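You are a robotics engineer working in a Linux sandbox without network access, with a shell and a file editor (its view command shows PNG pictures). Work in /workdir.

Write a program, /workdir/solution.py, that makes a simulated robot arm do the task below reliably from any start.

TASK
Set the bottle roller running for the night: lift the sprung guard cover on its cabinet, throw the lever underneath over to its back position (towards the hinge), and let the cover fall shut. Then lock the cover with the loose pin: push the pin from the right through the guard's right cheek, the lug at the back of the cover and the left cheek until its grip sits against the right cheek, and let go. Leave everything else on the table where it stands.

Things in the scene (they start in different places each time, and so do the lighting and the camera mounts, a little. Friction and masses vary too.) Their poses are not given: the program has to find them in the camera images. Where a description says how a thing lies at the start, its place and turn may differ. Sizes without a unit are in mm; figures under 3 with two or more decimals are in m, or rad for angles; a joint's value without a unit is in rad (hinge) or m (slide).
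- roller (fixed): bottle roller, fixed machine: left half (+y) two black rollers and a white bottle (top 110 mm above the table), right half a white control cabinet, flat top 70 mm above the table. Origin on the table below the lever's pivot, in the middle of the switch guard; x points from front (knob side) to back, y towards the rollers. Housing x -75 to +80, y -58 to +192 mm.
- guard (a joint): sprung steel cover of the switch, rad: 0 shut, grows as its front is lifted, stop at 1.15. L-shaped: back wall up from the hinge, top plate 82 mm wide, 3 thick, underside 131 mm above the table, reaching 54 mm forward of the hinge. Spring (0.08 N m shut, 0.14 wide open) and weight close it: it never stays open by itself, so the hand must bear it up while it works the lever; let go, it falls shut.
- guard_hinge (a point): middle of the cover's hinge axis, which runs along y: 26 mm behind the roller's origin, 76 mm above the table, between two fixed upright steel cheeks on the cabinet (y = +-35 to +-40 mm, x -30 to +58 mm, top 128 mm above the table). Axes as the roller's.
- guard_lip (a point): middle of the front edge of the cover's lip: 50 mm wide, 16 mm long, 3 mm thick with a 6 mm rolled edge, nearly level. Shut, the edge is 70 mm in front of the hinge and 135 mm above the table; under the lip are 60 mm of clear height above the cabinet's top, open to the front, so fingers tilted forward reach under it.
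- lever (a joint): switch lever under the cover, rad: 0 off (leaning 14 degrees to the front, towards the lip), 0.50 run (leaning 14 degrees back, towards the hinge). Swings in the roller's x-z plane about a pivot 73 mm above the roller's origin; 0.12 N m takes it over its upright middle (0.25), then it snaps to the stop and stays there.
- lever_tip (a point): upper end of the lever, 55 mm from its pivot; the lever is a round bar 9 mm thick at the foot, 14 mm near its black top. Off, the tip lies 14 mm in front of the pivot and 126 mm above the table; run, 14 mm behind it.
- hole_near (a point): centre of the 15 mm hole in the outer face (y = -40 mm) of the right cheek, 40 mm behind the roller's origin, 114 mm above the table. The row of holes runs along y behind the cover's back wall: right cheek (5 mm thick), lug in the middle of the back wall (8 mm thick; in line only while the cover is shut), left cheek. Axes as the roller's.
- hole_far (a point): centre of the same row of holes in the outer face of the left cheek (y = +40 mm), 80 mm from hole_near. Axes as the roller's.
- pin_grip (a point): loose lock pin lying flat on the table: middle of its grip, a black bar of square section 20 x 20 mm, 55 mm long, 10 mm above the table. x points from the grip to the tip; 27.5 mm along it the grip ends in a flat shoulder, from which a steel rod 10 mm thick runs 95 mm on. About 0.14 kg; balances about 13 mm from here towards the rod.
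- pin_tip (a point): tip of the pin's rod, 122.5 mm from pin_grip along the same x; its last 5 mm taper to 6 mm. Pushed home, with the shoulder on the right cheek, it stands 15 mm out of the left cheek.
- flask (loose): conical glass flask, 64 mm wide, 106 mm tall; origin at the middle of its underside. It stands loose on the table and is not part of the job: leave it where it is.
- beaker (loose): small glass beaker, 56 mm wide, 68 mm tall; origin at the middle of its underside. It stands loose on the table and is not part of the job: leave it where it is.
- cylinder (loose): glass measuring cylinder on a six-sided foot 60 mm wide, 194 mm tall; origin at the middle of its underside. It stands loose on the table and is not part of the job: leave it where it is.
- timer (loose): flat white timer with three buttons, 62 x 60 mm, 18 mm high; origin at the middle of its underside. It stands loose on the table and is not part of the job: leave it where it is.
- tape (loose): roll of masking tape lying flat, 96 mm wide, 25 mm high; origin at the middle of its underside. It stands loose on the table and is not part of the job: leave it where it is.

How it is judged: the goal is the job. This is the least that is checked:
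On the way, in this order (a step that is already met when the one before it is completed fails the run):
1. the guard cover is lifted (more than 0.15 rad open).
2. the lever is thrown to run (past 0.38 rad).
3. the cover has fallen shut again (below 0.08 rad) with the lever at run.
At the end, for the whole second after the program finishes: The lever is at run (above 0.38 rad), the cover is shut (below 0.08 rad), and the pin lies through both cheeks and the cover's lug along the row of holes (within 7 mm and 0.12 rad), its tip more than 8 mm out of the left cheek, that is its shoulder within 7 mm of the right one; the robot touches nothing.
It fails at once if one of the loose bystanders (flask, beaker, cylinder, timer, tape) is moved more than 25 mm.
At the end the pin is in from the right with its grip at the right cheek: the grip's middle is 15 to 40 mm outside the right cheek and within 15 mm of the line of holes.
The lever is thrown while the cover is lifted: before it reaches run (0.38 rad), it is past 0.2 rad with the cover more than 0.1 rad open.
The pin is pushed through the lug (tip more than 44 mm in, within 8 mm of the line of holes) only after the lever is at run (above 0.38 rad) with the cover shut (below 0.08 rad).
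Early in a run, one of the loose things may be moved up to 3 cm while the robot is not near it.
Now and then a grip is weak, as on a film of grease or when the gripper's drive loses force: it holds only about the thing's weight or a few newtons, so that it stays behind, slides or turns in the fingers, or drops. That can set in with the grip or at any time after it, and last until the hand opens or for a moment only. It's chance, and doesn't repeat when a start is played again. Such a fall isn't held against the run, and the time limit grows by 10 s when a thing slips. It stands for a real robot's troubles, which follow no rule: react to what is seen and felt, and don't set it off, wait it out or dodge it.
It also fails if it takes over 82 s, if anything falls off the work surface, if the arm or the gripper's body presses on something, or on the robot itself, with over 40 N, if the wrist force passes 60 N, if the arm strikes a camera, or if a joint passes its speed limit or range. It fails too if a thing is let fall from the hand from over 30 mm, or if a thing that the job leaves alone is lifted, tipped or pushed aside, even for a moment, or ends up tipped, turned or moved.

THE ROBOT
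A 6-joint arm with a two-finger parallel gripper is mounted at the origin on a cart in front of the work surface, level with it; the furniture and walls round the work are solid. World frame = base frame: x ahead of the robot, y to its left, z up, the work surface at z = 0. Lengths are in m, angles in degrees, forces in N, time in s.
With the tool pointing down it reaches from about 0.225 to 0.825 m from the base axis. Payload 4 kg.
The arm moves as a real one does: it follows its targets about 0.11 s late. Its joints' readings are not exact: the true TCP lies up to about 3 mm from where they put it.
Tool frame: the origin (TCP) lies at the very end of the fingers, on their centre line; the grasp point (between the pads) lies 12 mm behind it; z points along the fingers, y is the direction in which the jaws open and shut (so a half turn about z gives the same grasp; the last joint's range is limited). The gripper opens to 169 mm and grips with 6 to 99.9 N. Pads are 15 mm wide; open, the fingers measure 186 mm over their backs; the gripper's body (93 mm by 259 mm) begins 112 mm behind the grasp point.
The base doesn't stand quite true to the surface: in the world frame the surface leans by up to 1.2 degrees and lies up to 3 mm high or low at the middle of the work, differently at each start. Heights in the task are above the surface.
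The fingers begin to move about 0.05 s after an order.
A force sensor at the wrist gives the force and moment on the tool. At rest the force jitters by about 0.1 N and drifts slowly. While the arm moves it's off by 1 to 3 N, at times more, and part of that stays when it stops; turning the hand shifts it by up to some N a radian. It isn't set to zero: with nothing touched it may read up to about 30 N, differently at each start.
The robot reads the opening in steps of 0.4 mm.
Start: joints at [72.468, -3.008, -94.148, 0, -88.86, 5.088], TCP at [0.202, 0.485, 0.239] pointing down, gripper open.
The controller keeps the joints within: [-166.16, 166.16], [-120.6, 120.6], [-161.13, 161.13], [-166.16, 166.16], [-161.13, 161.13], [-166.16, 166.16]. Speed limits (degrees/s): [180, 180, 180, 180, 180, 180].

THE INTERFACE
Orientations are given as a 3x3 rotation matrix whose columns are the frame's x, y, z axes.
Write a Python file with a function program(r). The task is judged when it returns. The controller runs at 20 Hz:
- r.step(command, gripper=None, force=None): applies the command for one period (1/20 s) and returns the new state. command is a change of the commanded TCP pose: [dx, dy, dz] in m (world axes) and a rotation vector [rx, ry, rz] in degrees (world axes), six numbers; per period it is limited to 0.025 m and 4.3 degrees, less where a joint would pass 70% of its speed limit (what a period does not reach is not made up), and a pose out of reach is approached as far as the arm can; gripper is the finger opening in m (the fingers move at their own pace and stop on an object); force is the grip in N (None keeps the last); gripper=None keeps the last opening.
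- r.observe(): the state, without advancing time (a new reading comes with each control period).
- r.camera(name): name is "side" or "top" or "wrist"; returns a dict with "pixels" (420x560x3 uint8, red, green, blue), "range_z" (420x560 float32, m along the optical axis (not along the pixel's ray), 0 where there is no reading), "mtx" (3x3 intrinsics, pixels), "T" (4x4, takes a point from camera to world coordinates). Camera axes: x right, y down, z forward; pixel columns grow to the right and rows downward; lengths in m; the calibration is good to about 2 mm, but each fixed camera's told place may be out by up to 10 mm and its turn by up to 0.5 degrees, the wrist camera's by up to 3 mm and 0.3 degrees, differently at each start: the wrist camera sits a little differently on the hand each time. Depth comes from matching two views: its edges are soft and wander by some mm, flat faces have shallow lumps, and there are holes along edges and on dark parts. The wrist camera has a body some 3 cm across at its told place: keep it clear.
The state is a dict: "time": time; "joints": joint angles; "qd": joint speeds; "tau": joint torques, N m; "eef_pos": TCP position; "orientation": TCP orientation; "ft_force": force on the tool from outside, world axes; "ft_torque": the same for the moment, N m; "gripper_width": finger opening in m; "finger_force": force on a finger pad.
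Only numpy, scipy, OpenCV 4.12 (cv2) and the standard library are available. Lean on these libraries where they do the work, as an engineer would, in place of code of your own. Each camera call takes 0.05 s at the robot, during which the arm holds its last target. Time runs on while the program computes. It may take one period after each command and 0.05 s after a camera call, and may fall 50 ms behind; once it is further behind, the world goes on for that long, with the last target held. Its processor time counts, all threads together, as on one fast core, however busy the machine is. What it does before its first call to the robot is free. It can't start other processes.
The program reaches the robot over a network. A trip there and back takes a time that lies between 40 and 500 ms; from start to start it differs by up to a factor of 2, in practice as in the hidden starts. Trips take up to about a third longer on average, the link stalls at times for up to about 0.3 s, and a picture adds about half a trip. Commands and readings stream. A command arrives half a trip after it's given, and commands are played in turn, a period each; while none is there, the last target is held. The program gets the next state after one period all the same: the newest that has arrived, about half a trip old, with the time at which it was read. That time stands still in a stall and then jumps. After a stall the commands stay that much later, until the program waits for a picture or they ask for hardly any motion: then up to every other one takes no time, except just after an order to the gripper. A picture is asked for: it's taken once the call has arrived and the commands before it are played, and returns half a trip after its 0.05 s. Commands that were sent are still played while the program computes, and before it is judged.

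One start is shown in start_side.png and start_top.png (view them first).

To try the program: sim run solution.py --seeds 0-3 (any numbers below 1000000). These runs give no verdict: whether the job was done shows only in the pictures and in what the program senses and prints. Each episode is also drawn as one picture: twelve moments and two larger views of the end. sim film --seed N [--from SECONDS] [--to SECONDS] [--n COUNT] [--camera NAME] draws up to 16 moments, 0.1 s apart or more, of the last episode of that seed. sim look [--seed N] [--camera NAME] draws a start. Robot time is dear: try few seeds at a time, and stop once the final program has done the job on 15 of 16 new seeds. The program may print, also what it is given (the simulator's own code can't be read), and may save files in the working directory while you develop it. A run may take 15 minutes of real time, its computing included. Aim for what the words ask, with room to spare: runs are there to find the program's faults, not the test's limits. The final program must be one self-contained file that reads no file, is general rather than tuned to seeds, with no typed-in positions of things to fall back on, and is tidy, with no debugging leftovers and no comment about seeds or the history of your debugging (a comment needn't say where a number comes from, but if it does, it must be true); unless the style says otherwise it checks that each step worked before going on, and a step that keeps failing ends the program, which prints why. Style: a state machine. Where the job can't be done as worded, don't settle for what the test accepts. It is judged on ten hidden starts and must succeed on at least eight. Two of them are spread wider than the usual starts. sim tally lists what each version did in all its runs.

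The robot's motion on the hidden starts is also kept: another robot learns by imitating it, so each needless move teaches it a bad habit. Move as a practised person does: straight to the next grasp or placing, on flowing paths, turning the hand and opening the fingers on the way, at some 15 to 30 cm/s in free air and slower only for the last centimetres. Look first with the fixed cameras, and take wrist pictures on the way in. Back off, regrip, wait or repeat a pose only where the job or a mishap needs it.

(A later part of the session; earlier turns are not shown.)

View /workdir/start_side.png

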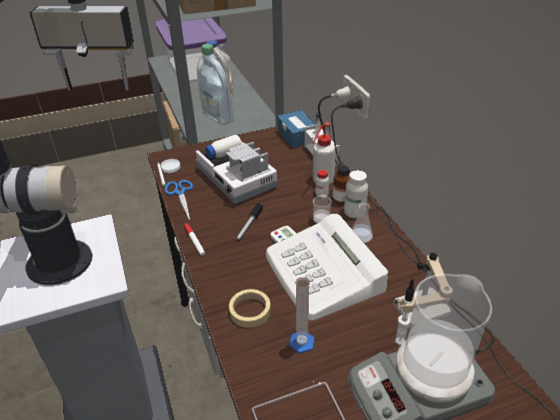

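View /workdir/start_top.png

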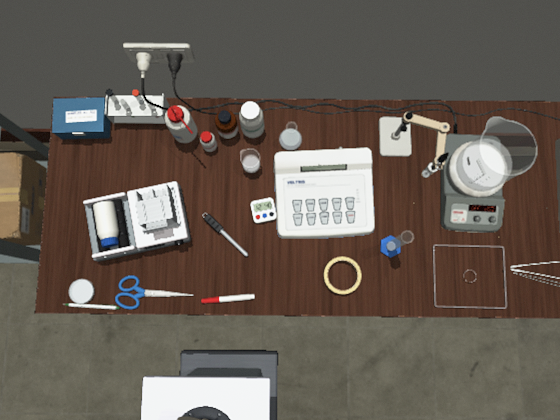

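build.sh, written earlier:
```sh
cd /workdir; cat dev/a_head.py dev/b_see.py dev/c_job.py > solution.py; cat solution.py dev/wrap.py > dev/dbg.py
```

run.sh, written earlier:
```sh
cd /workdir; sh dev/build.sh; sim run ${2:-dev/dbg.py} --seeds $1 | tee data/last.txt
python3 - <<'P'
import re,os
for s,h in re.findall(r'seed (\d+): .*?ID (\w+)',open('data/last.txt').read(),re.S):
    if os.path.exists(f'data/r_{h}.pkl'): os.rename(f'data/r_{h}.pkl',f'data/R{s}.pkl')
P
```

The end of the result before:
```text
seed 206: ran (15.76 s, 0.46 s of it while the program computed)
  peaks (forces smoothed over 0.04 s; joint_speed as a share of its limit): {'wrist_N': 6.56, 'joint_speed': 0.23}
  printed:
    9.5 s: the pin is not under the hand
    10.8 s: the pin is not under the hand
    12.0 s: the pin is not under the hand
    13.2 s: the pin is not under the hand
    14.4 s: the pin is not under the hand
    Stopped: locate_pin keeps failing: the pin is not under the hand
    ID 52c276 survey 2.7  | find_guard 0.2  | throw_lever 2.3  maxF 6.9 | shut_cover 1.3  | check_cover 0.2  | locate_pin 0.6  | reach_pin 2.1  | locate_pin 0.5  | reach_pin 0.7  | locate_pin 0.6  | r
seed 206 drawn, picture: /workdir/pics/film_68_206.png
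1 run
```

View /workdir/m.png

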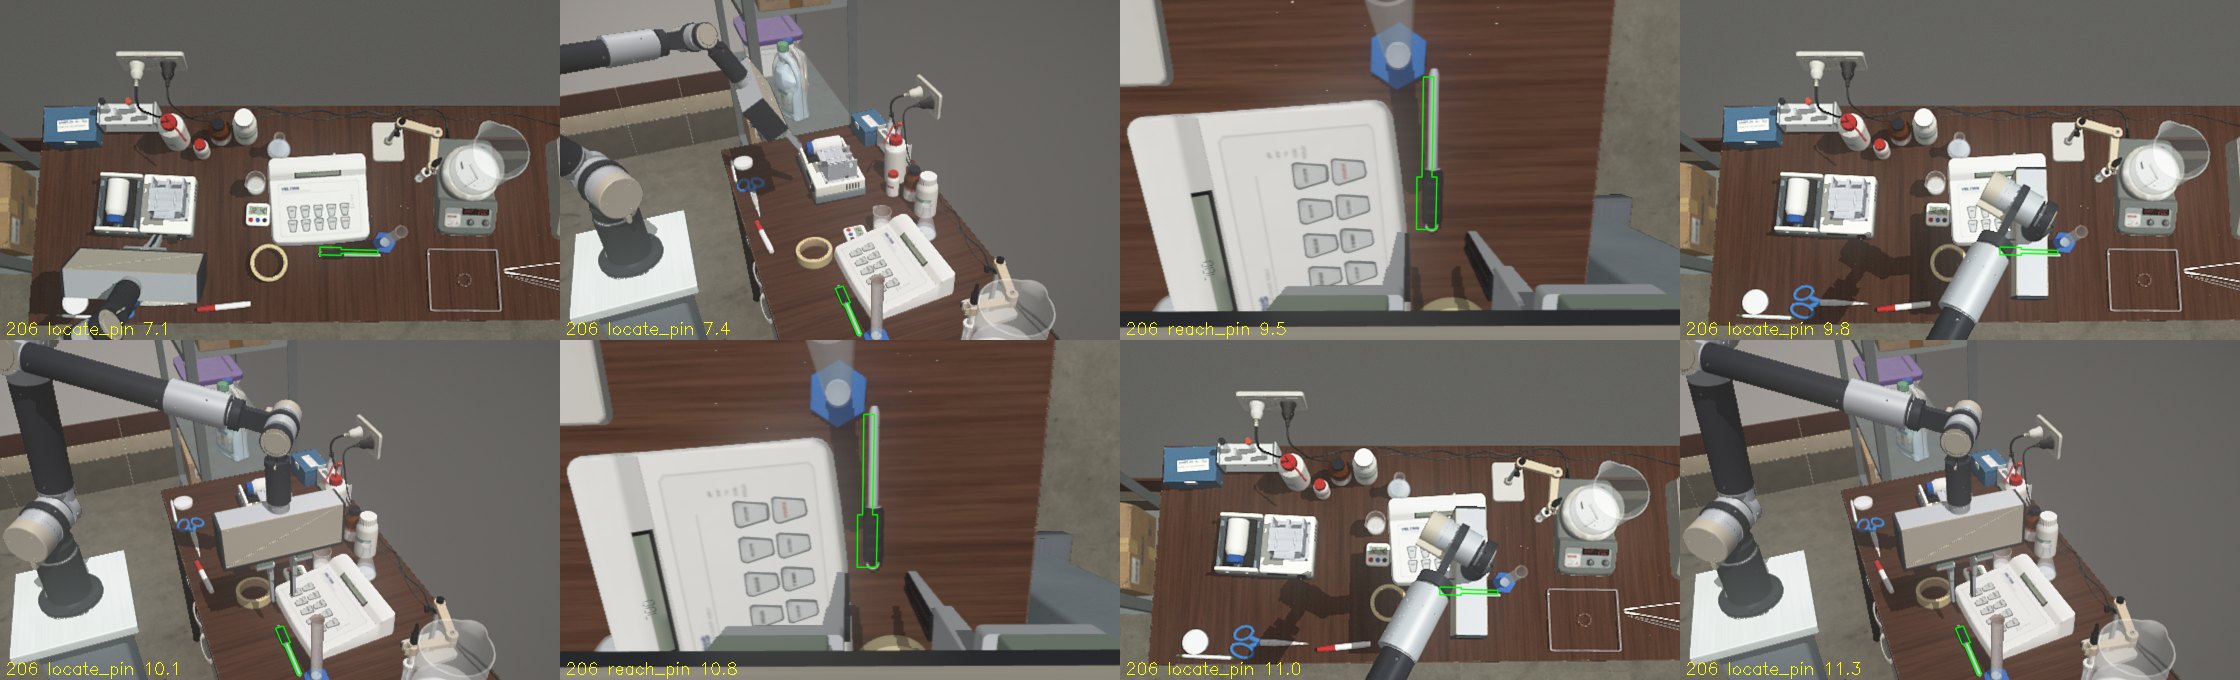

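```bash
cd /workdir; python3 - <<'E'
import pickle
from solution import *
log,pics,snaps,c2h=pickle.load(open('data/R206.pkl','rb'));rows=[]
for tag,n,box in(('reach_pin','wrist',np.s_[50:250,240:380]),('locate_pin','top',np.s_[200:300,305:375])):
    p=[p for p in pics if p[0]==tag and p[1]==n][0][2];pic=Picture(p);tb=find_table(pic)
    if n=='wrist':pic.mask(hand_pixels(pic,pic.T@c2h,6));print(p['pixels'][200,282:335:3])
    print([round(float(likeliest_pin(pic,tb,.035,l)[0]),2) for l,_ in BLACK_LIMITS])
    hi=brightest(pic.rgb);ch=(hi+brightest(-pic.rgb)-2)/np.maximum(hi,1)
    t=[p['pixels'][...,::-1]]+[np.dstack([m*255]*3).astype(np.uint8) for m in(blackish(pic.rgb,85),blackish(pic.rgb,55),(ch<.12)&(hi<85),pic.valid)]
    rows.append(np.hstack([cv2.resize(x[box],(350,500),interpolation=0) for x in t]))
cv2.imwrite('m.png',np.vstack(rows))
E
```

View /workdir/m.png

```text
[[144 143 139]
 [107  88  79]
 [106  86  77]
 [105  85  75]
 [104  84  74]
 [103  82  72]
 [100  79  71]
 [ 62  59  59]
 [ 64  62  61]
 [ 62  60  59]
 [ 61  58  58]
 [ 59  57  57]
 [ 57  55  55]
 [ 53  48  47]
 [ 93  69  58]
 [ 94  69  58]
 [ 94  68  57]
 [ 93  67  55]]
[0.0, 0.0, 0.0, 0.0]
[0.37, 0.0, 0.0, 0.0]
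```

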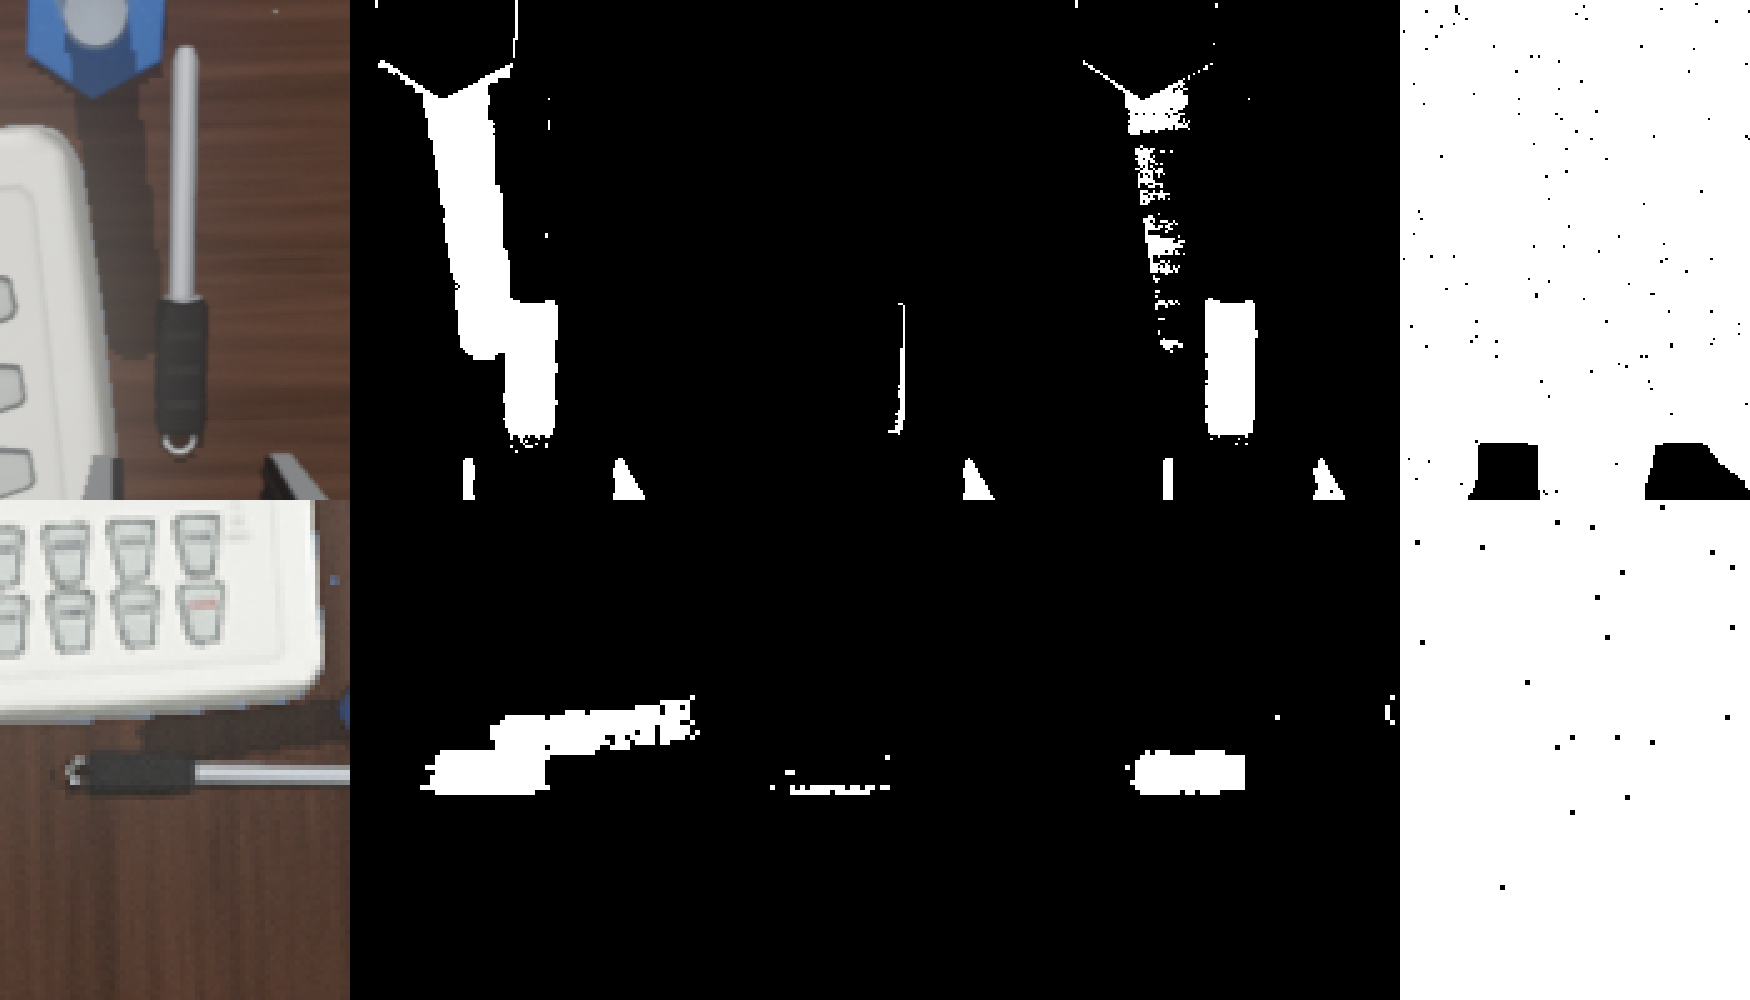

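```bash
cd /workdir; PYTHONPATH=dev python3 - <<'E'
from sub import sub
sub('dev/a_head.py',(("# Brightness that parts","\n\nclass Failure"),'''# Ways to tell the black grip from rod and table, for usual light, haze, dim light and glare:
# (highest brightness, highest share of colour, match that the whole pin must then reach)
BLACKS = ((85, 0.2, 0.7), (85, 0.1, 0.7), (55, 0.2, 0.7), (55, 0.1, 0.7), (35, 0.2, 0.7), (125, 0.12, 0.8))
'''))
sub('dev/b_see.py',
(("def colourless","def pin_match"),'''def colourless(rgb, tint=0.2):
    """True for black, grey and white, false for the brown table."""
    high, low = brightest(rgb), -brightest(-rgb)
    return (high - low < tint * high + 2.0) & (high > 0)


def blackish(rgb, limit, tint=0.2):
    return colourless(rgb, tint) & (brightest(rgb) < limit)


'''),
("def likeliest_pin(pic, table, highest, limit):","def likeliest_pin(pic, table, highest, limit, tint):"),
("    black = blackish(pic.rgb, limit) & ~pic.masked\n","    # Close up, depth is good enough to rule out shadows on the table.\n    flat = pic.valid & (pic.depth < 0.6) & (p[..., 2] < 0.006)\n    black = blackish(pic.rgb, limit, tint) & ~flat & ~pic.masked\n"),
("for limit, needed in BLACK_LIMITS:","for limit, tint, needed in BLACKS:"),
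("likeliest_pin(pic, table, highest, limit)\n","likeliest_pin(pic, table, highest, limit, tint)\n"),
)
E
sh dev/build.sh; awk 'length>120' solution.py; sed -i 's/for gain in (\(.*\)):/for gain,haze in [(g,0) for g in (\1)]+[((.9,.9,.9),25),((.7,.7,.7),30)]:/; s/p\[.pixels.\]\*np.array(gain)/p["pixels"]*np.array(gain)+haze/; s/print(gain,/print(gain,haze,/; s/if gain==(1,1,1) and a>.002/if 0/' dev/t9.py; sed -i "s/if tag in('check_seat'/if f!='' and tag in('check_seat'/" dev/t9.py; python3 dev/t9.py; python3 - <<'E'
import pickle
from solution import *
bad=0
for s in range(20):
    d=pickle.load(open(f'data/F{s}.pkl','rb'))
    for n,hi in(('top',.17),('side',.035)):
        pic=Picture(d[n]);tb=find_table(pic);pin=find_pin(pic,tb,.035)
        if pin is None: print('miss',s,n);continue
        q=pic.cloud(pin);pic.mask(ndimage.maximum_filter(pic.valid&(abs(q[...,0])<.04)&(abs(q[...,1])<.02),9));bad+=find_pin(pic,tb,hi) is not None
print('false',bad)
E
```

```text
(1, 1, 1) 0 {'top n': 20, 'top bad': 0, 'wrist n': 29, 'wrist bad': 0, 'held bad': 0, 'gap n': 38, 'gap bad': 0}
(0.7, 0.7, 0.7) 0 {'top n': 20, 'top bad': 0, 'wrist n': 29, 'wrist bad': 0, 'held bad': 0, 'gap n': 38, 'gap bad': 0}
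(0.55, 0.55, 0.55) 0 {'top n': 20, 'top bad': 0, 'wrist n': 29, 'wrist bad': 0, 'held bad': 0, 'gap n': 38, 'gap bad': 0}
(0.45, 0.45, 0.45) 0 {'top n': 20, 'top bad': 0, 'wrist n': 29, 'wrist bad': 0, 'held bad': 0, 'gap n': 38, 'gap bad': 0}
(0.62, 0.58, 0.53) 0 {'top n': 20, 'top bad': 0, 'wrist n': 29, 'wrist bad': 0, 'held bad': 0, 'gap n': 38, 'gap bad': 0}
(1.3, 1.3, 1.3) 0 {'top n': 20, 'top bad': 0, 'wrist n': 29, 'wrist bad': 0, 'held bad': 0, 'gap n': 38, 'gap bad': 0}
(0.9, 0.9, 0.9) 25 {'top n': 20, 'top bad': 0, 'wrist n': 29, 'wrist bad': 0, 'held bad': 0, 'gap n': 38, 'gap bad': 1}
(0.7, 0.7, 0.7) 30 {'top n': 20, 'top bad': 0, 'wrist n': 29, 'wrist bad': 0, 'held bad': 0, 'gap n': 38, 'gap bad': 2}
miss 10 side
false 0
```

```bash
cd /workdir; md5sum solution.py; sim run solution.py --seeds 206 | grep -v drawn; sim run solution.py --seeds 300-307 | grep -v drawn
```

```text
63639b85c75a3d11cddcc3e714c23310  solution.py
seed 206: ran (11.07 s, 0.74 s of it while the program computed)
  peaks (forces smoothed over 0.04 s; joint_speed as a share of its limit): {'wrist_N': 6.37, 'joint_speed': 0.23}
  printed:
    Stopped: the pin lies where the hand cannot take it
1 run
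seed 300: ran (19.67 s, 0.28 s of it while the program computed)
  peaks (forces smoothed over 0.04 s; joint_speed as a share of its limit): {'wrist_N': 7.77, 'joint_speed': 0.62}
  printed:
    The lever is at run and the cover is shut and locked.
seed 301: ran (20.52 s, 0.17 s of it while the program computed)
  peaks (forces smoothed over 0.04 s; joint_speed as a share of its limit): {'wrist_N': 7.58, 'joint_speed': 0.36}
  printed:
    The lever is at run and the cover is shut and locked.
seed 302: ran (20.37 s, 0.22 s of it while the program computed)
  peaks (forces smoothed over 0.04 s; joint_speed as a share of its limit): {'wrist_N': 6.38, 'joint_speed': 0.43}
  printed:
    The lever is at run and the cover is shut and locked.
seed 303: ran (19.11 s, 0.23 s of it while the program computed)
  peaks (forces smoothed over 0.04 s; joint_speed as a share of its limit): {'wrist_N': 7.59, 'joint_speed': 0.48}
  printed:
    The lever is at run and the cover is shut and locked.
seed 304: ran (21.95 s, 0.23 s of it while the program computed)
  peaks (forces smoothed over 0.04 s; joint_speed as a share of its limit): {'wrist_N': 6.84, 'joint_speed': 0.45}
  printed:
    The lever is at run and the cover is shut and locked.
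seed 305: ran (24.04 s, 0.23 s of it while the program computed)
  peaks (forces smoothed over 0.04 s; joint_speed as a share of its limit): {'wrist_N': 6.55, 'joint_speed': 0.37}
  printed:
    12.9 s: the pin has slipped out of the fingers
    The lever is at run and the cover is shut and locked.
seed 306: ran (20.42 s, 0.35 s of it while the program computed)
  peaks (forces smoothed over 0.04 s; joint_speed as a share of its limit): {'wrist_N': 7.13, 'joint_speed': 0.61}
  printed:
    The lever is at run and the cover is shut and locked.
seed 307: ran (20.95 s, 0.18 s of it while the program computed)
  peaks (forces smoothed over 0.04 s; joint_speed as a share of its limit): {'wrist_N': 7.22, 'joint_speed': 0.56}
  printed:
    The lever is at run and the cover is shut and locked.
8 run
```

```bash
cd /workdir; python3 - <<'E'
import pickle
from solution import *
log,pics,snaps,c2h=pickle.load(open('data/R206.pkl','rb'))
ob=[x[1] for x in snaps if x[0]=='locate_pin'][0]['obstacles']
p=[p for p in pics if p[0]=='reach_pin'][0][2];pic=Picture(p);tb=find_table(pic);raw=Picture(p);pic.mask(hand_pixels(pic,pic.T@c2h,6));pin=find_pin(pic,tb,.035)
near=apply(tb,tops(pic.cloud(tb)[pic.valid],.014))
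for name,o in(('top',ob),('wrist',near),('raw',pic.cloud(np.eye(4))[pic.valid])):
    q=apply(inverse(pin),o);q=q[(q[:,1]>.016)&(q[:,1]<.07)&(q[:,2]>0)]
    for x in(-.02,-.005,.012,.025):
        m=abs(q[:,0]-x)<.008;print(name,x,[round(q[m&(q[:,2]+.01>h),1].min()*1e3) if (m&(q[:,2]+.01>h)).any() else None for h in(.01,.016,.022,.028,.034)])
# finger section from the wrist picture
q=raw.cloud(raw.T@c2h)[raw.valid];q=q[(abs(q[:,0]-.0075)<.004)&(q[:,2]>0)]
for z in np.arange(0,.1,.01):
    m=(abs(q[:,2]-z-.005)<.005)&(q[:,1]>0)
    if m.sum()>5:print(round(z,2),np.percentile(q[m,1],[3,97]).round(4))
im=raw.sample(raw.T@c2h,np.dstack([np.full((500,600),.0075),*np.meshgrid(np.arange(.06,-.05999,-.0002),np.arange(.09,-.00999,-.0002))])).astype(np.uint8)[...,::-1].copy();im[::50,::5]=im[::5,::50]=(0,255,0)
cv2.imwrite('m.png',im)
E
```

View /workdir/m.png

```text
top -0.02 [33, 33, 33, 33, 33]
top -0.005 [43, 43, 43, 43, 43]
top 0.012 [59, 59, 59, 59, 64]
top 0.025 [59, 59, 59, 59, 59]
wrist -0.02 [29, 29, 29, 39, 69]
wrist -0.005 [30, 30, 30, 40, 65]
wrist 0.012 [30, 30, 35, 40, 70]
wrist 0.025 [35, 35, 35, 40, 65]
raw -0.02 [29, 30, 31, 39, 68]
raw -0.005 [29, 30, 31, 37, 63]
raw 0.012 [31, 31, 33, 41, 69]
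raw 0.025 [33, 33, 35, 43, 68]
0.0 [0.0205 0.0265]
0.01 [0.0205 0.0269]
0.02 [0.0204 0.0272]
0.03 [0.02   0.0286]
0.04 [0.0196 0.0293]
0.05 [0.0202 0.0291]
0.06 [0.0203 0.0316]
0.07 [0.0213 0.0529]
0.08 [0.0222 0.0783]
0.09 [0.0135 0.12  ]
```

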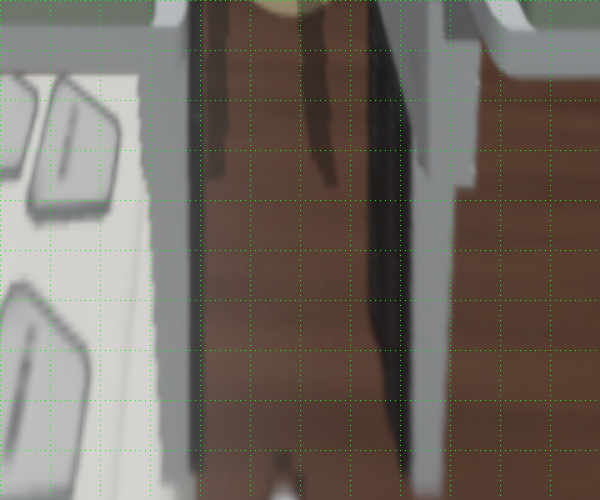

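```bash
cd /workdir; PYTHONPATH=dev python3 - <<'E'
from sub import sub
sub('dev/a_head.py',(("FINGER_BOXES = ","BODY_BOXES = "),""),("HAND_BOXES = FINGER_BOXES + BODY_BOXES\n",""),
("# Boxes (x from, x to, y from, y to, lowest z) round the hand, with z up from the finger tips","# Boxes (x from, x to, y from, y to, lowest z) round the gripper's body and camera, z up from the finger tips"))
sub('dev/c_job.py',
("def clearance(poses",'''def finger_boxes(opening):
    half = opening / 2
    return [(-0.008, 0.008, -half - 0.009, half + 0.009, 0.0), (-0.010, 0.010, -half - 0.024, half + 0.024, 0.045)]


HAND_BOXES = finger_boxes(OPEN) + BODY_BOXES


def clearance(poses'''),
(("def plan_grasp","def backed_off"),'''def plan_grasp(pin, obstacles):
    """Pose and opening of the most upright grasp near the pin's balance point that clears its neighbours."""
    options = sorted((abs(pitch) / 10 + abs(roll) / 5 + back / 0.004 + (pitch > 0) / 2, back, pitch, roll)
                     for back in (0.0, 0.008, 0.018) for pitch in (0, -10, -20, -30, 10, 20, 30)
                     for roll in (0, -5, 5, -10, 10, -16, 16))
    obstacles = obstacles[np.linalg.norm(obstacles[:, :2] - pin[:2, 3], axis=1) < 0.22]
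    best = (np.inf, -np.inf)
    for awkwardness, back, pitch, roll in options:
        if awkwardness >= best[0]:
            break
        along = HOLD_AT - back - 0.00025 * max(pitch, 0)
        lift = 0.005 * abs(np.sin(np.radians(pitch))) + 0.022 * abs(np.sin(np.radians(roll)))
        ideal = to_pose(pin @ frame((along, 0, lift), pitch=pitch, roll=roll) @ frame((0, 0, -0.005)))
        pose = turned_into_range(ideal)
        if not within_range(pose)[0]:
            continue
        body_gap = clearance(pose, obstacles, BODY_BOXES)[0]
        narrowest = 0.0265 + 0.0003 * (abs(pose[3] - ideal[3]) + abs(roll))
        for opening, risk in ((OPEN, 0.0), (0.034, 0.3), (0.030, 1.2), (0.027, 4.0)):
            gap = min(2.5 * clearance(pose, obstacles, finger_boxes(opening))[0], body_gap)
            cost = awkwardness + risk + 10 * (1 - gap / MARGIN) ** 2 + 20 * (gap < 0.006)
            if cost < best[0] and opening >= narrowest:
                best = (cost, gap, pose, opening)
            if gap == body_gap:
                break
    if best[1] < 0.002:
        raise Failure('the pin lies where the hand cannot take it')
    return best[2:]


'''),
("backed_off(plan_grasp(self.pin, self.obstacles), 0.125","backed_off(plan_grasp(self.pin, self.obstacles)[0], 0.125"),
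("        grasp = plan_grasp(self.pin, self.obstacles)\n","        grasp, opening = plan_grasp(self.pin, self.obstacles)\n"),
("(grasp, 0.06)],\n","(grasp, 0.06)], opening,\n"),
("arm.move([(backed_off(grasp, 0.125), 0.2)], OPEN)","arm.move([(backed_off(grasp, 0.125), 0.2)], opening)"),
("            self.pin_home = grasp\n","            self.pin_home, self.home_opening = grasp, opening\n"),
("        self.held = None ","        self.home_opening = OPEN  # how far the fingers can open there\n        self.held = None "),
("    def let_go(self):\n        if not self.hold(lambda: self.width > 0.032, 2.0, OPEN):","    def let_go(self, opening=OPEN):\n        if not self.hold(lambda: self.width > opening - 0.004, 2.0, opening):"),
("clearance(down, self.obstacles, HAND_BOXES)[0] < 0.010","clearance(down, self.obstacles, finger_boxes(self.home_opening) + BODY_BOXES)[0] < 0.010"),
("        arm.let_go()\n        arm.move([(raised(self.pin_home","        arm.let_go(self.home_opening)\n        arm.move([(raised(self.pin_home"),
("0.150 - arm.pose[2])), 0.2)], OPEN)","0.150 - arm.pose[2])), 0.2)])"),
)
E
sh dev/build.sh; awk 'length>120' solution.py; sed -i 's/g=plan_grasp(j.pin,ob);/g,op=plan_grasp(j.pin,ob);st[op]+=1;/; s/abs(q\[:,1\])<.03)/abs(q[:,1])<.027)/' dev/mc.py; OMP_NUM_THREADS=1 python3 dev/mc.py; sh dev/run.sh 206
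```

```text
9 [ 0.59 -0.03] [-166.   29.    0.] grasp 0.025 carry 0.025 ins 0.002 True
Counter({'ok': 300, 0.038: 288, 'tilted': 58, 0.034: 7, 0.03: 5}) 0.9011499680000021
seed 206: ran (20.79 s, 0.33 s of it while the program computed)
  peaks (forces smoothed over 0.04 s; joint_speed as a share of its limit): {'wrist_N': 6.57, 'joint_speed': 0.38}
  printed:
    The lever is at run and the cover is shut and locked.
    ID 52c276 survey 2.7  | find_guard 0.2  | throw_lever 2.3  maxF 6.9 | shut_cover 1.3  | check_cover 0.2  | locate_pin 0.3  | reach_pin 2.1  | grasp_pin 1.6 pose [0.475, -0.345, -0.003, -91.102, 0.002, 0.712] w 19.9 maxF 1.8 | carry_pin 3.1  | aim_pin 0.4 held [-12.4   0.5   5.2] yaw 0.1 pitch -0.2 droller [-5.2  2.5 -0.3] -0.3 | insert_pin 3.3  maxF 1.7 | check_seat 0.3 gap 0.2 | release_pin 1.4 gap 0.5
seed 206 drawn, picture: /workdir/pics/film_78_206.png
1 run
```

```bash
cd /workdir; PYTHONPATH=dev python3 - <<'E'
from sub import sub
sub('dev/c_job.py',
("def plan_grasp(pin, obstacles):","def plan_grasp(pin, obstacles, pitches):"),
(" for pitch in (0, -10, -20, -30, 10, 20, 30)\n                     for roll in"," for pitch in pitches for roll in"),
("plan_grasp(self.pin, self.obstacles)[0]","plan_grasp(self.pin, self.obstacles, self.pitches)[0]"),
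("= plan_grasp(self.pin, self.obstacles)\n","= plan_grasp(self.pin, self.obstacles, self.pitches)\n"),
("        self.pin_home = None ","        self.pitches = []         # tilts of the hand on the pin that leave it room at the holes\n        self.pin_home = None "),
("    def tip_depth(self):",'''    def room_at_holes(self, held):
        """Clearance of the gripper's body while it pushes in a pin that has the frame held in the hand."""
        poses = [to_pose(self.hole @ frame((depth - TIP, 0, 0)) @ inverse(held)) for depth in (0, ROD / 2, ROD)]
        return clearance(poses, self.obstacles, BODY_BOXES).min()

    def tip_depth(self):'''),
("clearance([self.at_hole(d) for d in (0, ROD / 2, ROD)], self.obstacles, BODY_BOXES).min() < 0.004","self.room_at_holes(held) < 0.004"),
("        self.obstacles = self.without_pin(self.obstacles)\n","        self.obstacles = self.without_pin(self.obstacles)\n        self.pitches = [0] + [pitch for pitch in (-10, -20, -30, 10, 20, 30)\n                              if self.room_at_holes(drooping(-pitch)) > 0.008]\n"),
("frame((0, 0, 0.005), pitch=70 if arm.width > 0.015 else -50) @ frame((-HOLD_AT, 0, 0))","drooping(70 if arm.width > 0.015 else -50)"),
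("def room_for_cheek",'''def drooping(angle):
    """The frame, in the hand, of a pin held at its balance point with its tip this far below level."""
    return frame((0, 0, 0.005), pitch=angle) @ frame((-HOLD_AT, 0, 0))


def room_for_cheek'''),
("0.150 - arm.pose[2])), 0.2)])","0.150 - arm.pose[2])), 0.2)], self.home_opening)"),
)
E
sh dev/build.sh; awk 'length>120' solution.py; sed -i 's/g,op=plan_grasp(j.pin,ob)/j.pitches=[0]+[a for a in(-10,-20,-30,10,20,30) if j.room_at_holes(drooping(-a))>.008];g,op=plan_grasp(j.pin,ob,j.pitches)/' dev/mc.py; OMP_NUM_THREADS=1 python3 dev/mc.py; md5sum solution.py; sim run solution.py --seeds 400-407 | grep -v drawn
```

```text
Counter({'ok': 300, 0.038: 289, 'tilted': 58, 0.034: 6, 0.03: 5}) 0.9914556370000014
e7deece9dbcfcd47dddb78dec8fbc2b1  solution.py
seed 400: ran (20.84 s, 0.26 s of it while the program computed)
  peaks (forces smoothed over 0.04 s; joint_speed as a share of its limit): {'wrist_N': 8.03, 'joint_speed': 0.62}
  printed:
    The lever is at run and the cover is shut and locked.
seed 401: ran (19.52 s, 0.43 s of it while the program computed)
  peaks (forces smoothed over 0.04 s; joint_speed as a share of its limit): {'wrist_N': 7.44, 'joint_speed': 0.57}
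  printed:
    The lever is at run and the cover is shut and locked.
seed 402: ran (20.34 s, 0.26 s of it while the program computed)
  peaks (forces smoothed over 0.04 s; joint_speed as a share of its limit): {'wrist_N': 8.47, 'joint_speed': 0.39}
  printed:
    The lever is at run and the cover is shut and locked.
seed 403: ran (20.62 s, 0.36 s of it while the program computed)
  peaks (forces smoothed over 0.04 s; joint_speed as a share of its limit): {'wrist_N': 7.7, 'joint_speed': 0.45}
  printed:
    The lever is at run and the cover is shut and locked.
seed 404: ran (21.58 s, 0.42 s of it while the program computed)
  peaks (forces smoothed over 0.04 s; joint_speed as a share of its limit): {'wrist_N': 6.86, 'joint_speed': 0.6}
  printed:
    The lever is at run and the cover is shut and locked.
seed 405: ran (26.22 s, 0.28 s of it while the program computed)
  peaks (forces smoothed over 0.04 s; joint_speed as a share of its limit): {'wrist_N': 5.76, 'joint_speed': 0.55}
  printed:
    13.7 s: the pin has slipped out of the fingers
    The lever is at run and the cover is shut and locked.
seed 406: ran (19.97 s, 0.29 s of it while the program computed)
  peaks (forces smoothed over 0.04 s; joint_speed as a share of its limit): {'wrist_N': 7.49, 'joint_speed': 0.61}
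  printed:
    The lever is at run and the cover is shut and locked.
seed 407: ran (19.47 s, 0.17 s of it while the program computed)
  peaks (forces smoothed over 0.04 s; joint_speed as a share of its limit): {'wrist_N': 7.43, 'joint_speed': 0.62}
  printed:
    The lever is at run and the cover is shut and locked.
8 run
```

```bash
cd /workdir; sim run solution.py --seeds 408-415 | grep -v drawn; python3 - <<'E'
import cv2,numpy as np,glob
for name,seeds in(('m',range(400,408)),('m2',range(408,416))):
    t=[]
    for s in seeds:
        im=cv2.imread(sorted(glob.glob(f'pics/film_*_{s}.png'))[-1])
        a=cv2.resize(im[0:225,0:300],(400,300));b=cv2.resize(im[450:675,900:1200],(400,300));w=im[675:975,180:480].copy();cv2.putText(w,str(s),(5,290),0,.8,(0,255,255),2)
        t.append(np.hstack([a[:,60:],b[:,60:],w]))
    cv2.imwrite(name+'.png',np.vstack([np.hstack(t[i:i+2]) for i in range(0,8,2)]))
E
sim film --seed 405 --from 11.5 --to 17.5 --n 12; sim film --seed 400 --from 4.2 --to 7 --n 12
```

View /workdir/m.png

View /workdir/m2.png

```text
seed 408: ran (20.08 s, 0.3 s of it while the program computed)
  peaks (forces smoothed over 0.04 s; joint_speed as a share of its limit): {'wrist_N': 6.78, 'joint_speed': 0.62}
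  printed:
    The lever is at run and the cover is shut and locked.
seed 409: ran (20.4 s, 0.34 s of it while the program computed)
  peaks (forces smoothed over 0.04 s; joint_speed as a share of its limit): {'wrist_N': 7.87, 'joint_speed': 0.61}
  printed:
    The lever is at run and the cover is shut and locked.
seed 410: ran (19.97 s, 0.16 s of it while the program computed)
  peaks (forces smoothed over 0.04 s; joint_speed as a share of its limit): {'wrist_N': 7.06, 'joint_speed': 0.52}
  printed:
    The lever is at run and the cover is shut and locked.
seed 411: ran (20.6 s, 0.35 s of it while the program computed)
  peaks (forces smoothed over 0.04 s; joint_speed as a share of its limit): {'wrist_N': 7.39, 'joint_speed': 0.6}
  printed:
    The lever is at run and the cover is shut and locked.
seed 412: ran (21.05 s, 0.26 s of it while the program computed)
  peaks (forces smoothed over 0.04 s; joint_speed as a share of its limit): {'wrist_N': 6.01, 'joint_speed': 0.61}
  printed:
    The lever is at run and the cover is shut and locked.
seed 413: ran (20.62 s, 0.28 s of it while the program computed)
  peaks (forces smoothed over 0.04 s; joint_speed as a share of its limit): {'wrist_N': 6.86, 'joint_speed': 0.62}
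  printed:
    The lever is at run and the cover is shut and locked.
seed 414: ran (20.23 s, 0.43 s of it while the program computed)
  peaks (forces smoothed over 0.04 s; joint_speed as a share of its limit): {'wrist_N': 7.47, 'joint_speed': 0.41}
  printed:
    The lever is at run and the cover is shut and locked.
seed 415: ran (21.67 s, 0.28 s of it while the program computed)
  peaks (forces smoothed over 0.04 s; joint_speed as a share of its limit): {'wrist_N': 7.65, 'joint_speed': 0.35}
  printed:
    The lever is at run and the cover is shut and locked.
8 run
picture: /workdir/pics/part_1_405.png
picture: /workdir/pics/part_2_400.png
```

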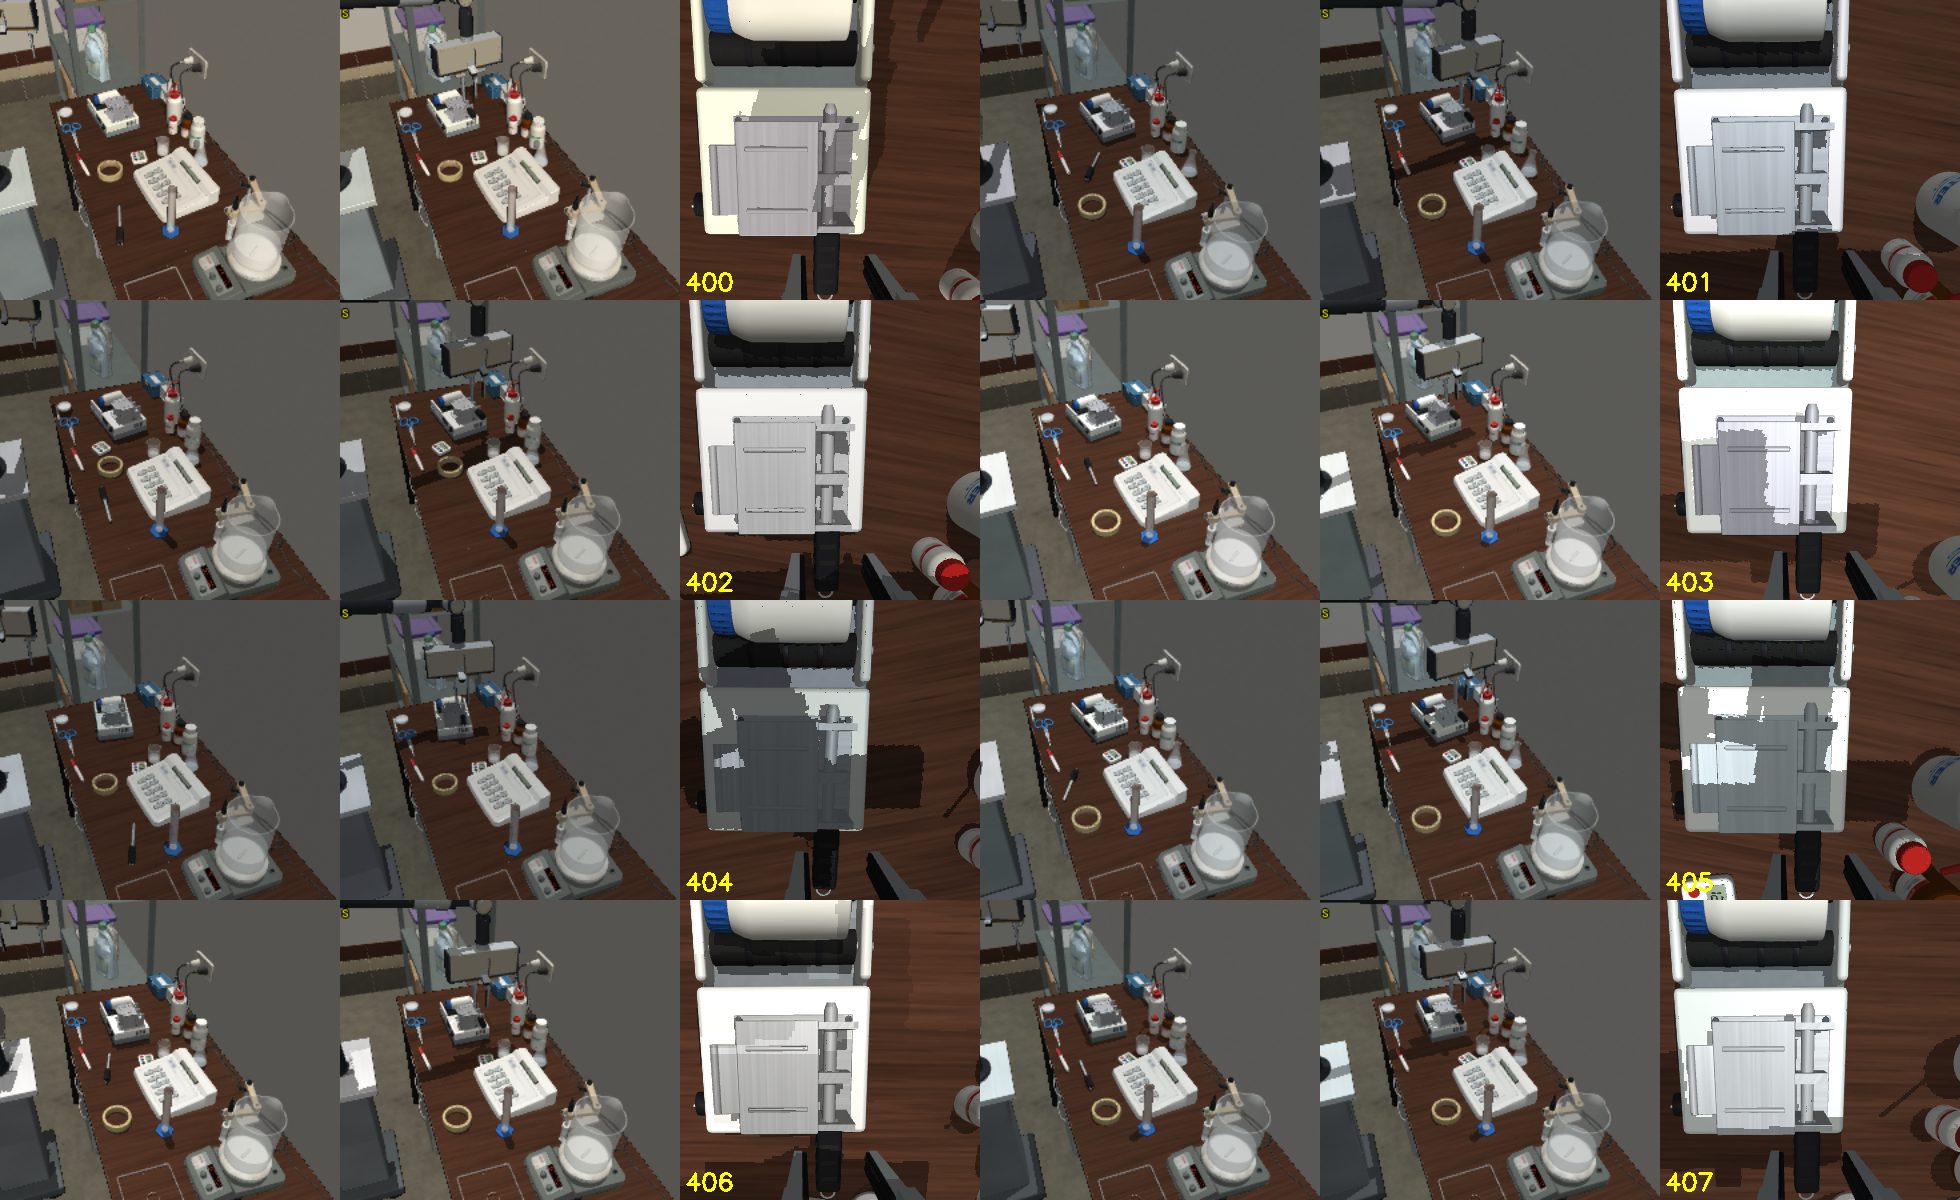

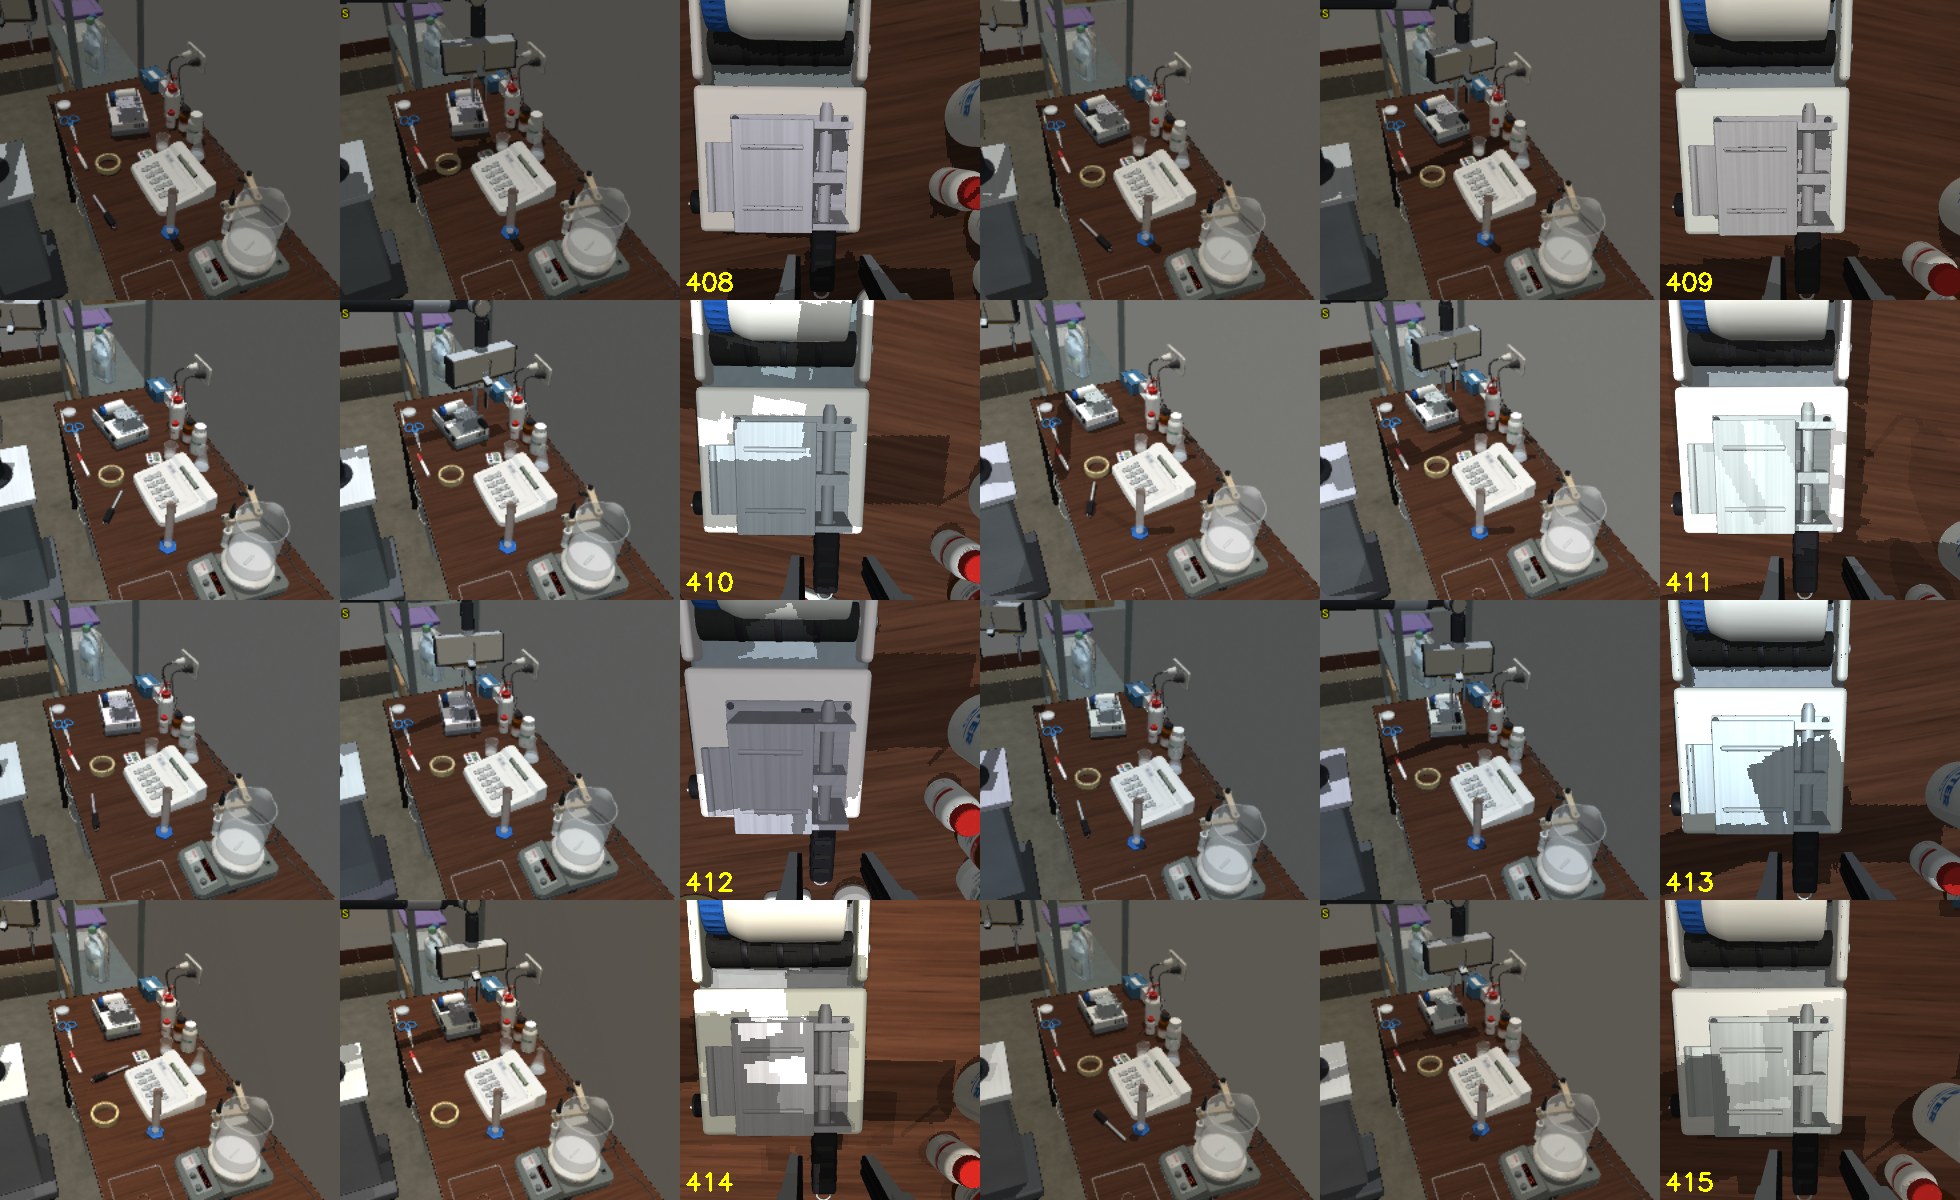

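View /workdir/pics/part_1_405.png

View /workdir/pics/part_2_400.png

```bash
cd /workdir; md5sum solution.py; grep -n -i -E 'seed|debug|open\(|pickle' solution.py; sim tally | tail -12
```

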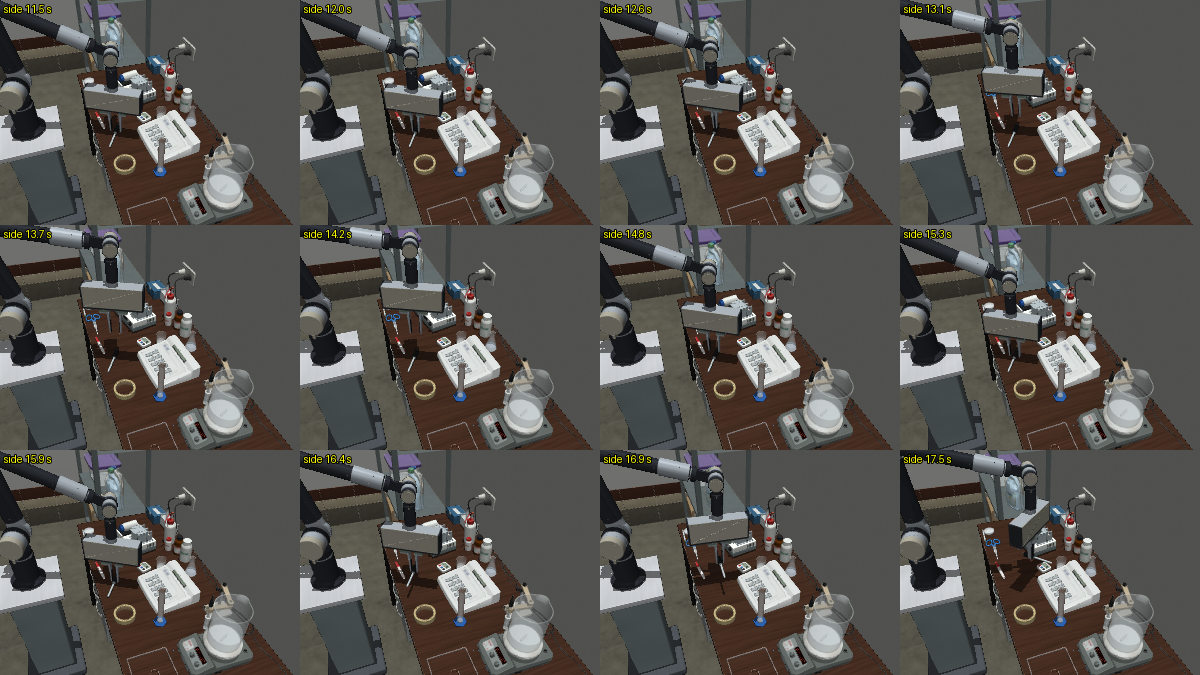

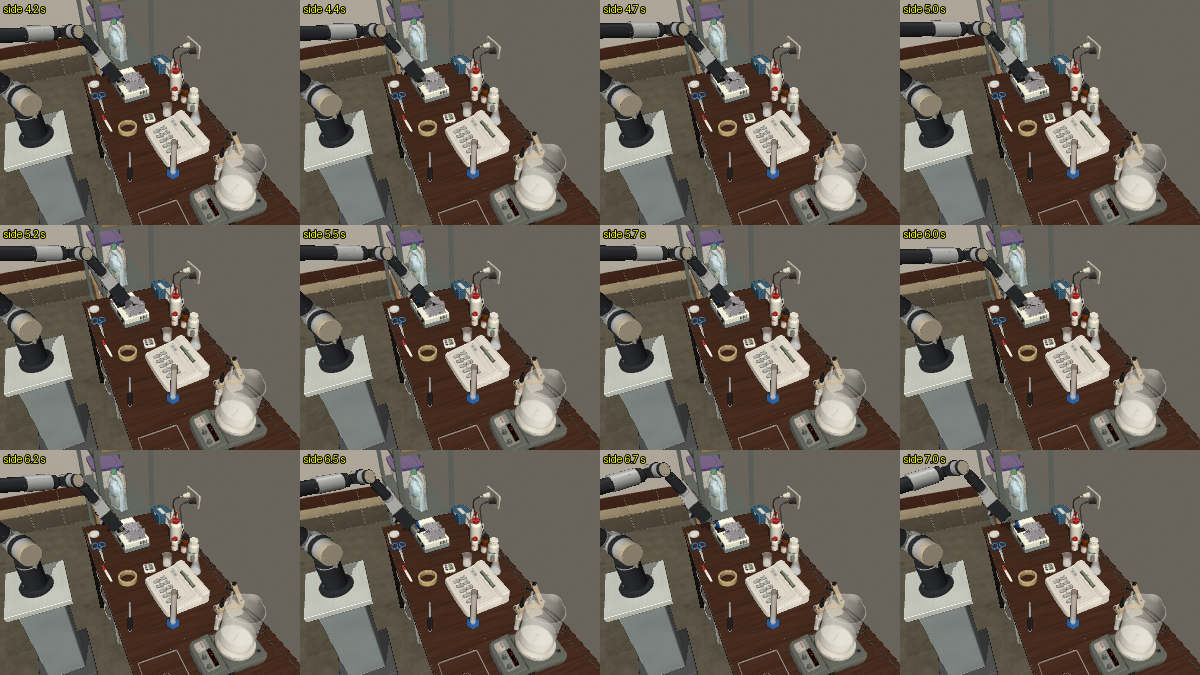

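```text
e7deece9dbcfcd47dddb78dec8fbc2b1  solution.py
version 8, dev/hk.py: 1 runs, on seeds 13; peak wrist force 38 N, highest fall 81 mm, largest shift of a thing to be left alone 1 mm
version 9, dev/hk.py: 1 runs, on seeds 13; peak wrist force 7 N, highest fall 1 mm, largest shift of a thing to be left alone 0 mm
version 10, dev/hk.py: 1 runs, on seeds 14; peak wrist force 6 N, highest fall 84 mm, largest shift of a thing to be left alone 88 mm
version 11, dev/hk.py: 1 runs, on seeds 16; peak wrist force 6 N, highest fall 0 mm, largest shift of a thing to be left alone 0 mm
version 12, dev/hk.py: 1 runs, on seeds 1; peak wrist force 7 N, highest fall 98 mm, largest shift of a thing to be left alone 0 mm
version 13, dev/dbg.py: 3 runs, on seeds 17-19; peak wrist force 8 N, highest fall 1 mm, largest shift of a thing to be left alone 0 mm
version 14, solution.py: 16 runs, on seeds 100-115; peak wrist force 10 N, highest fall 1 mm, largest shift of a thing to be left alone 0 mm
version 15, solution.py: 8 runs, on seeds 200-207; peak wrist force 13 N, highest fall 1 mm, largest shift of a thing to be left alone 0 mm
version 16, dev/dbg.py: 1 runs, on seeds 206; peak wrist force 7 N, highest fall 0 mm, largest shift of a thing to be left alone 0 mm
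version 17, solution.py: 9 runs, on seeds 206,300-307; peak wrist force 8 N, highest fall 1 mm, largest shift of a thing to be left alone 0 mm
version 18, dev/dbg.py: 1 runs, on seeds 206; peak wrist force 7 N, highest fall 0 mm, largest shift of a thing to be left alone 0 mm
version 19, solution.py as it stands: 16 runs, on seeds 400-415; peak wrist force 8 N, highest fall 1 mm, largest shift of a thing to be left alone 0 mm
```

```bash
cd /workdir; sim tally | head -9
```

```text
versions 1-7: 35 runs
version 8, dev/hk.py: 1 runs, on seeds 13; peak wrist force 38 N, highest fall 81 mm, largest shift of a thing to be left alone 1 mm
version 9, dev/hk.py: 1 runs, on seeds 13; peak wrist force 7 N, highest fall 1 mm, largest shift of a thing to be left alone 0 mm
version 10, dev/hk.py: 1 runs, on seeds 14; peak wrist force 6 N, highest fall 84 mm, largest shift of a thing to be left alone 88 mm
version 11, dev/hk.py: 1 runs, on seeds 16; peak wrist force 6 N, highest fall 0 mm, largest shift of a thing to be left alone 0 mm
version 12, dev/hk.py: 1 runs, on seeds 1; peak wrist force 7 N, highest fall 98 mm, largest shift of a thing to be left alone 0 mm
version 13, dev/dbg.py: 3 runs, on seeds 17-19; peak wrist force 8 N, highest fall 1 mm, largest shift of a thing to be left alone 0 mm
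version 14, solution.py: 16 runs, on seeds 100-115; peak wrist force 10 N, highest fall 1 mm, largest shift of a thing to be left alone 0 mm
version 15, solution.py: 8 runs, on seeds 200-207; peak wrist force 13 N, highest fall 1 mm, largest shift of a thing to be left alone 0 mm
```

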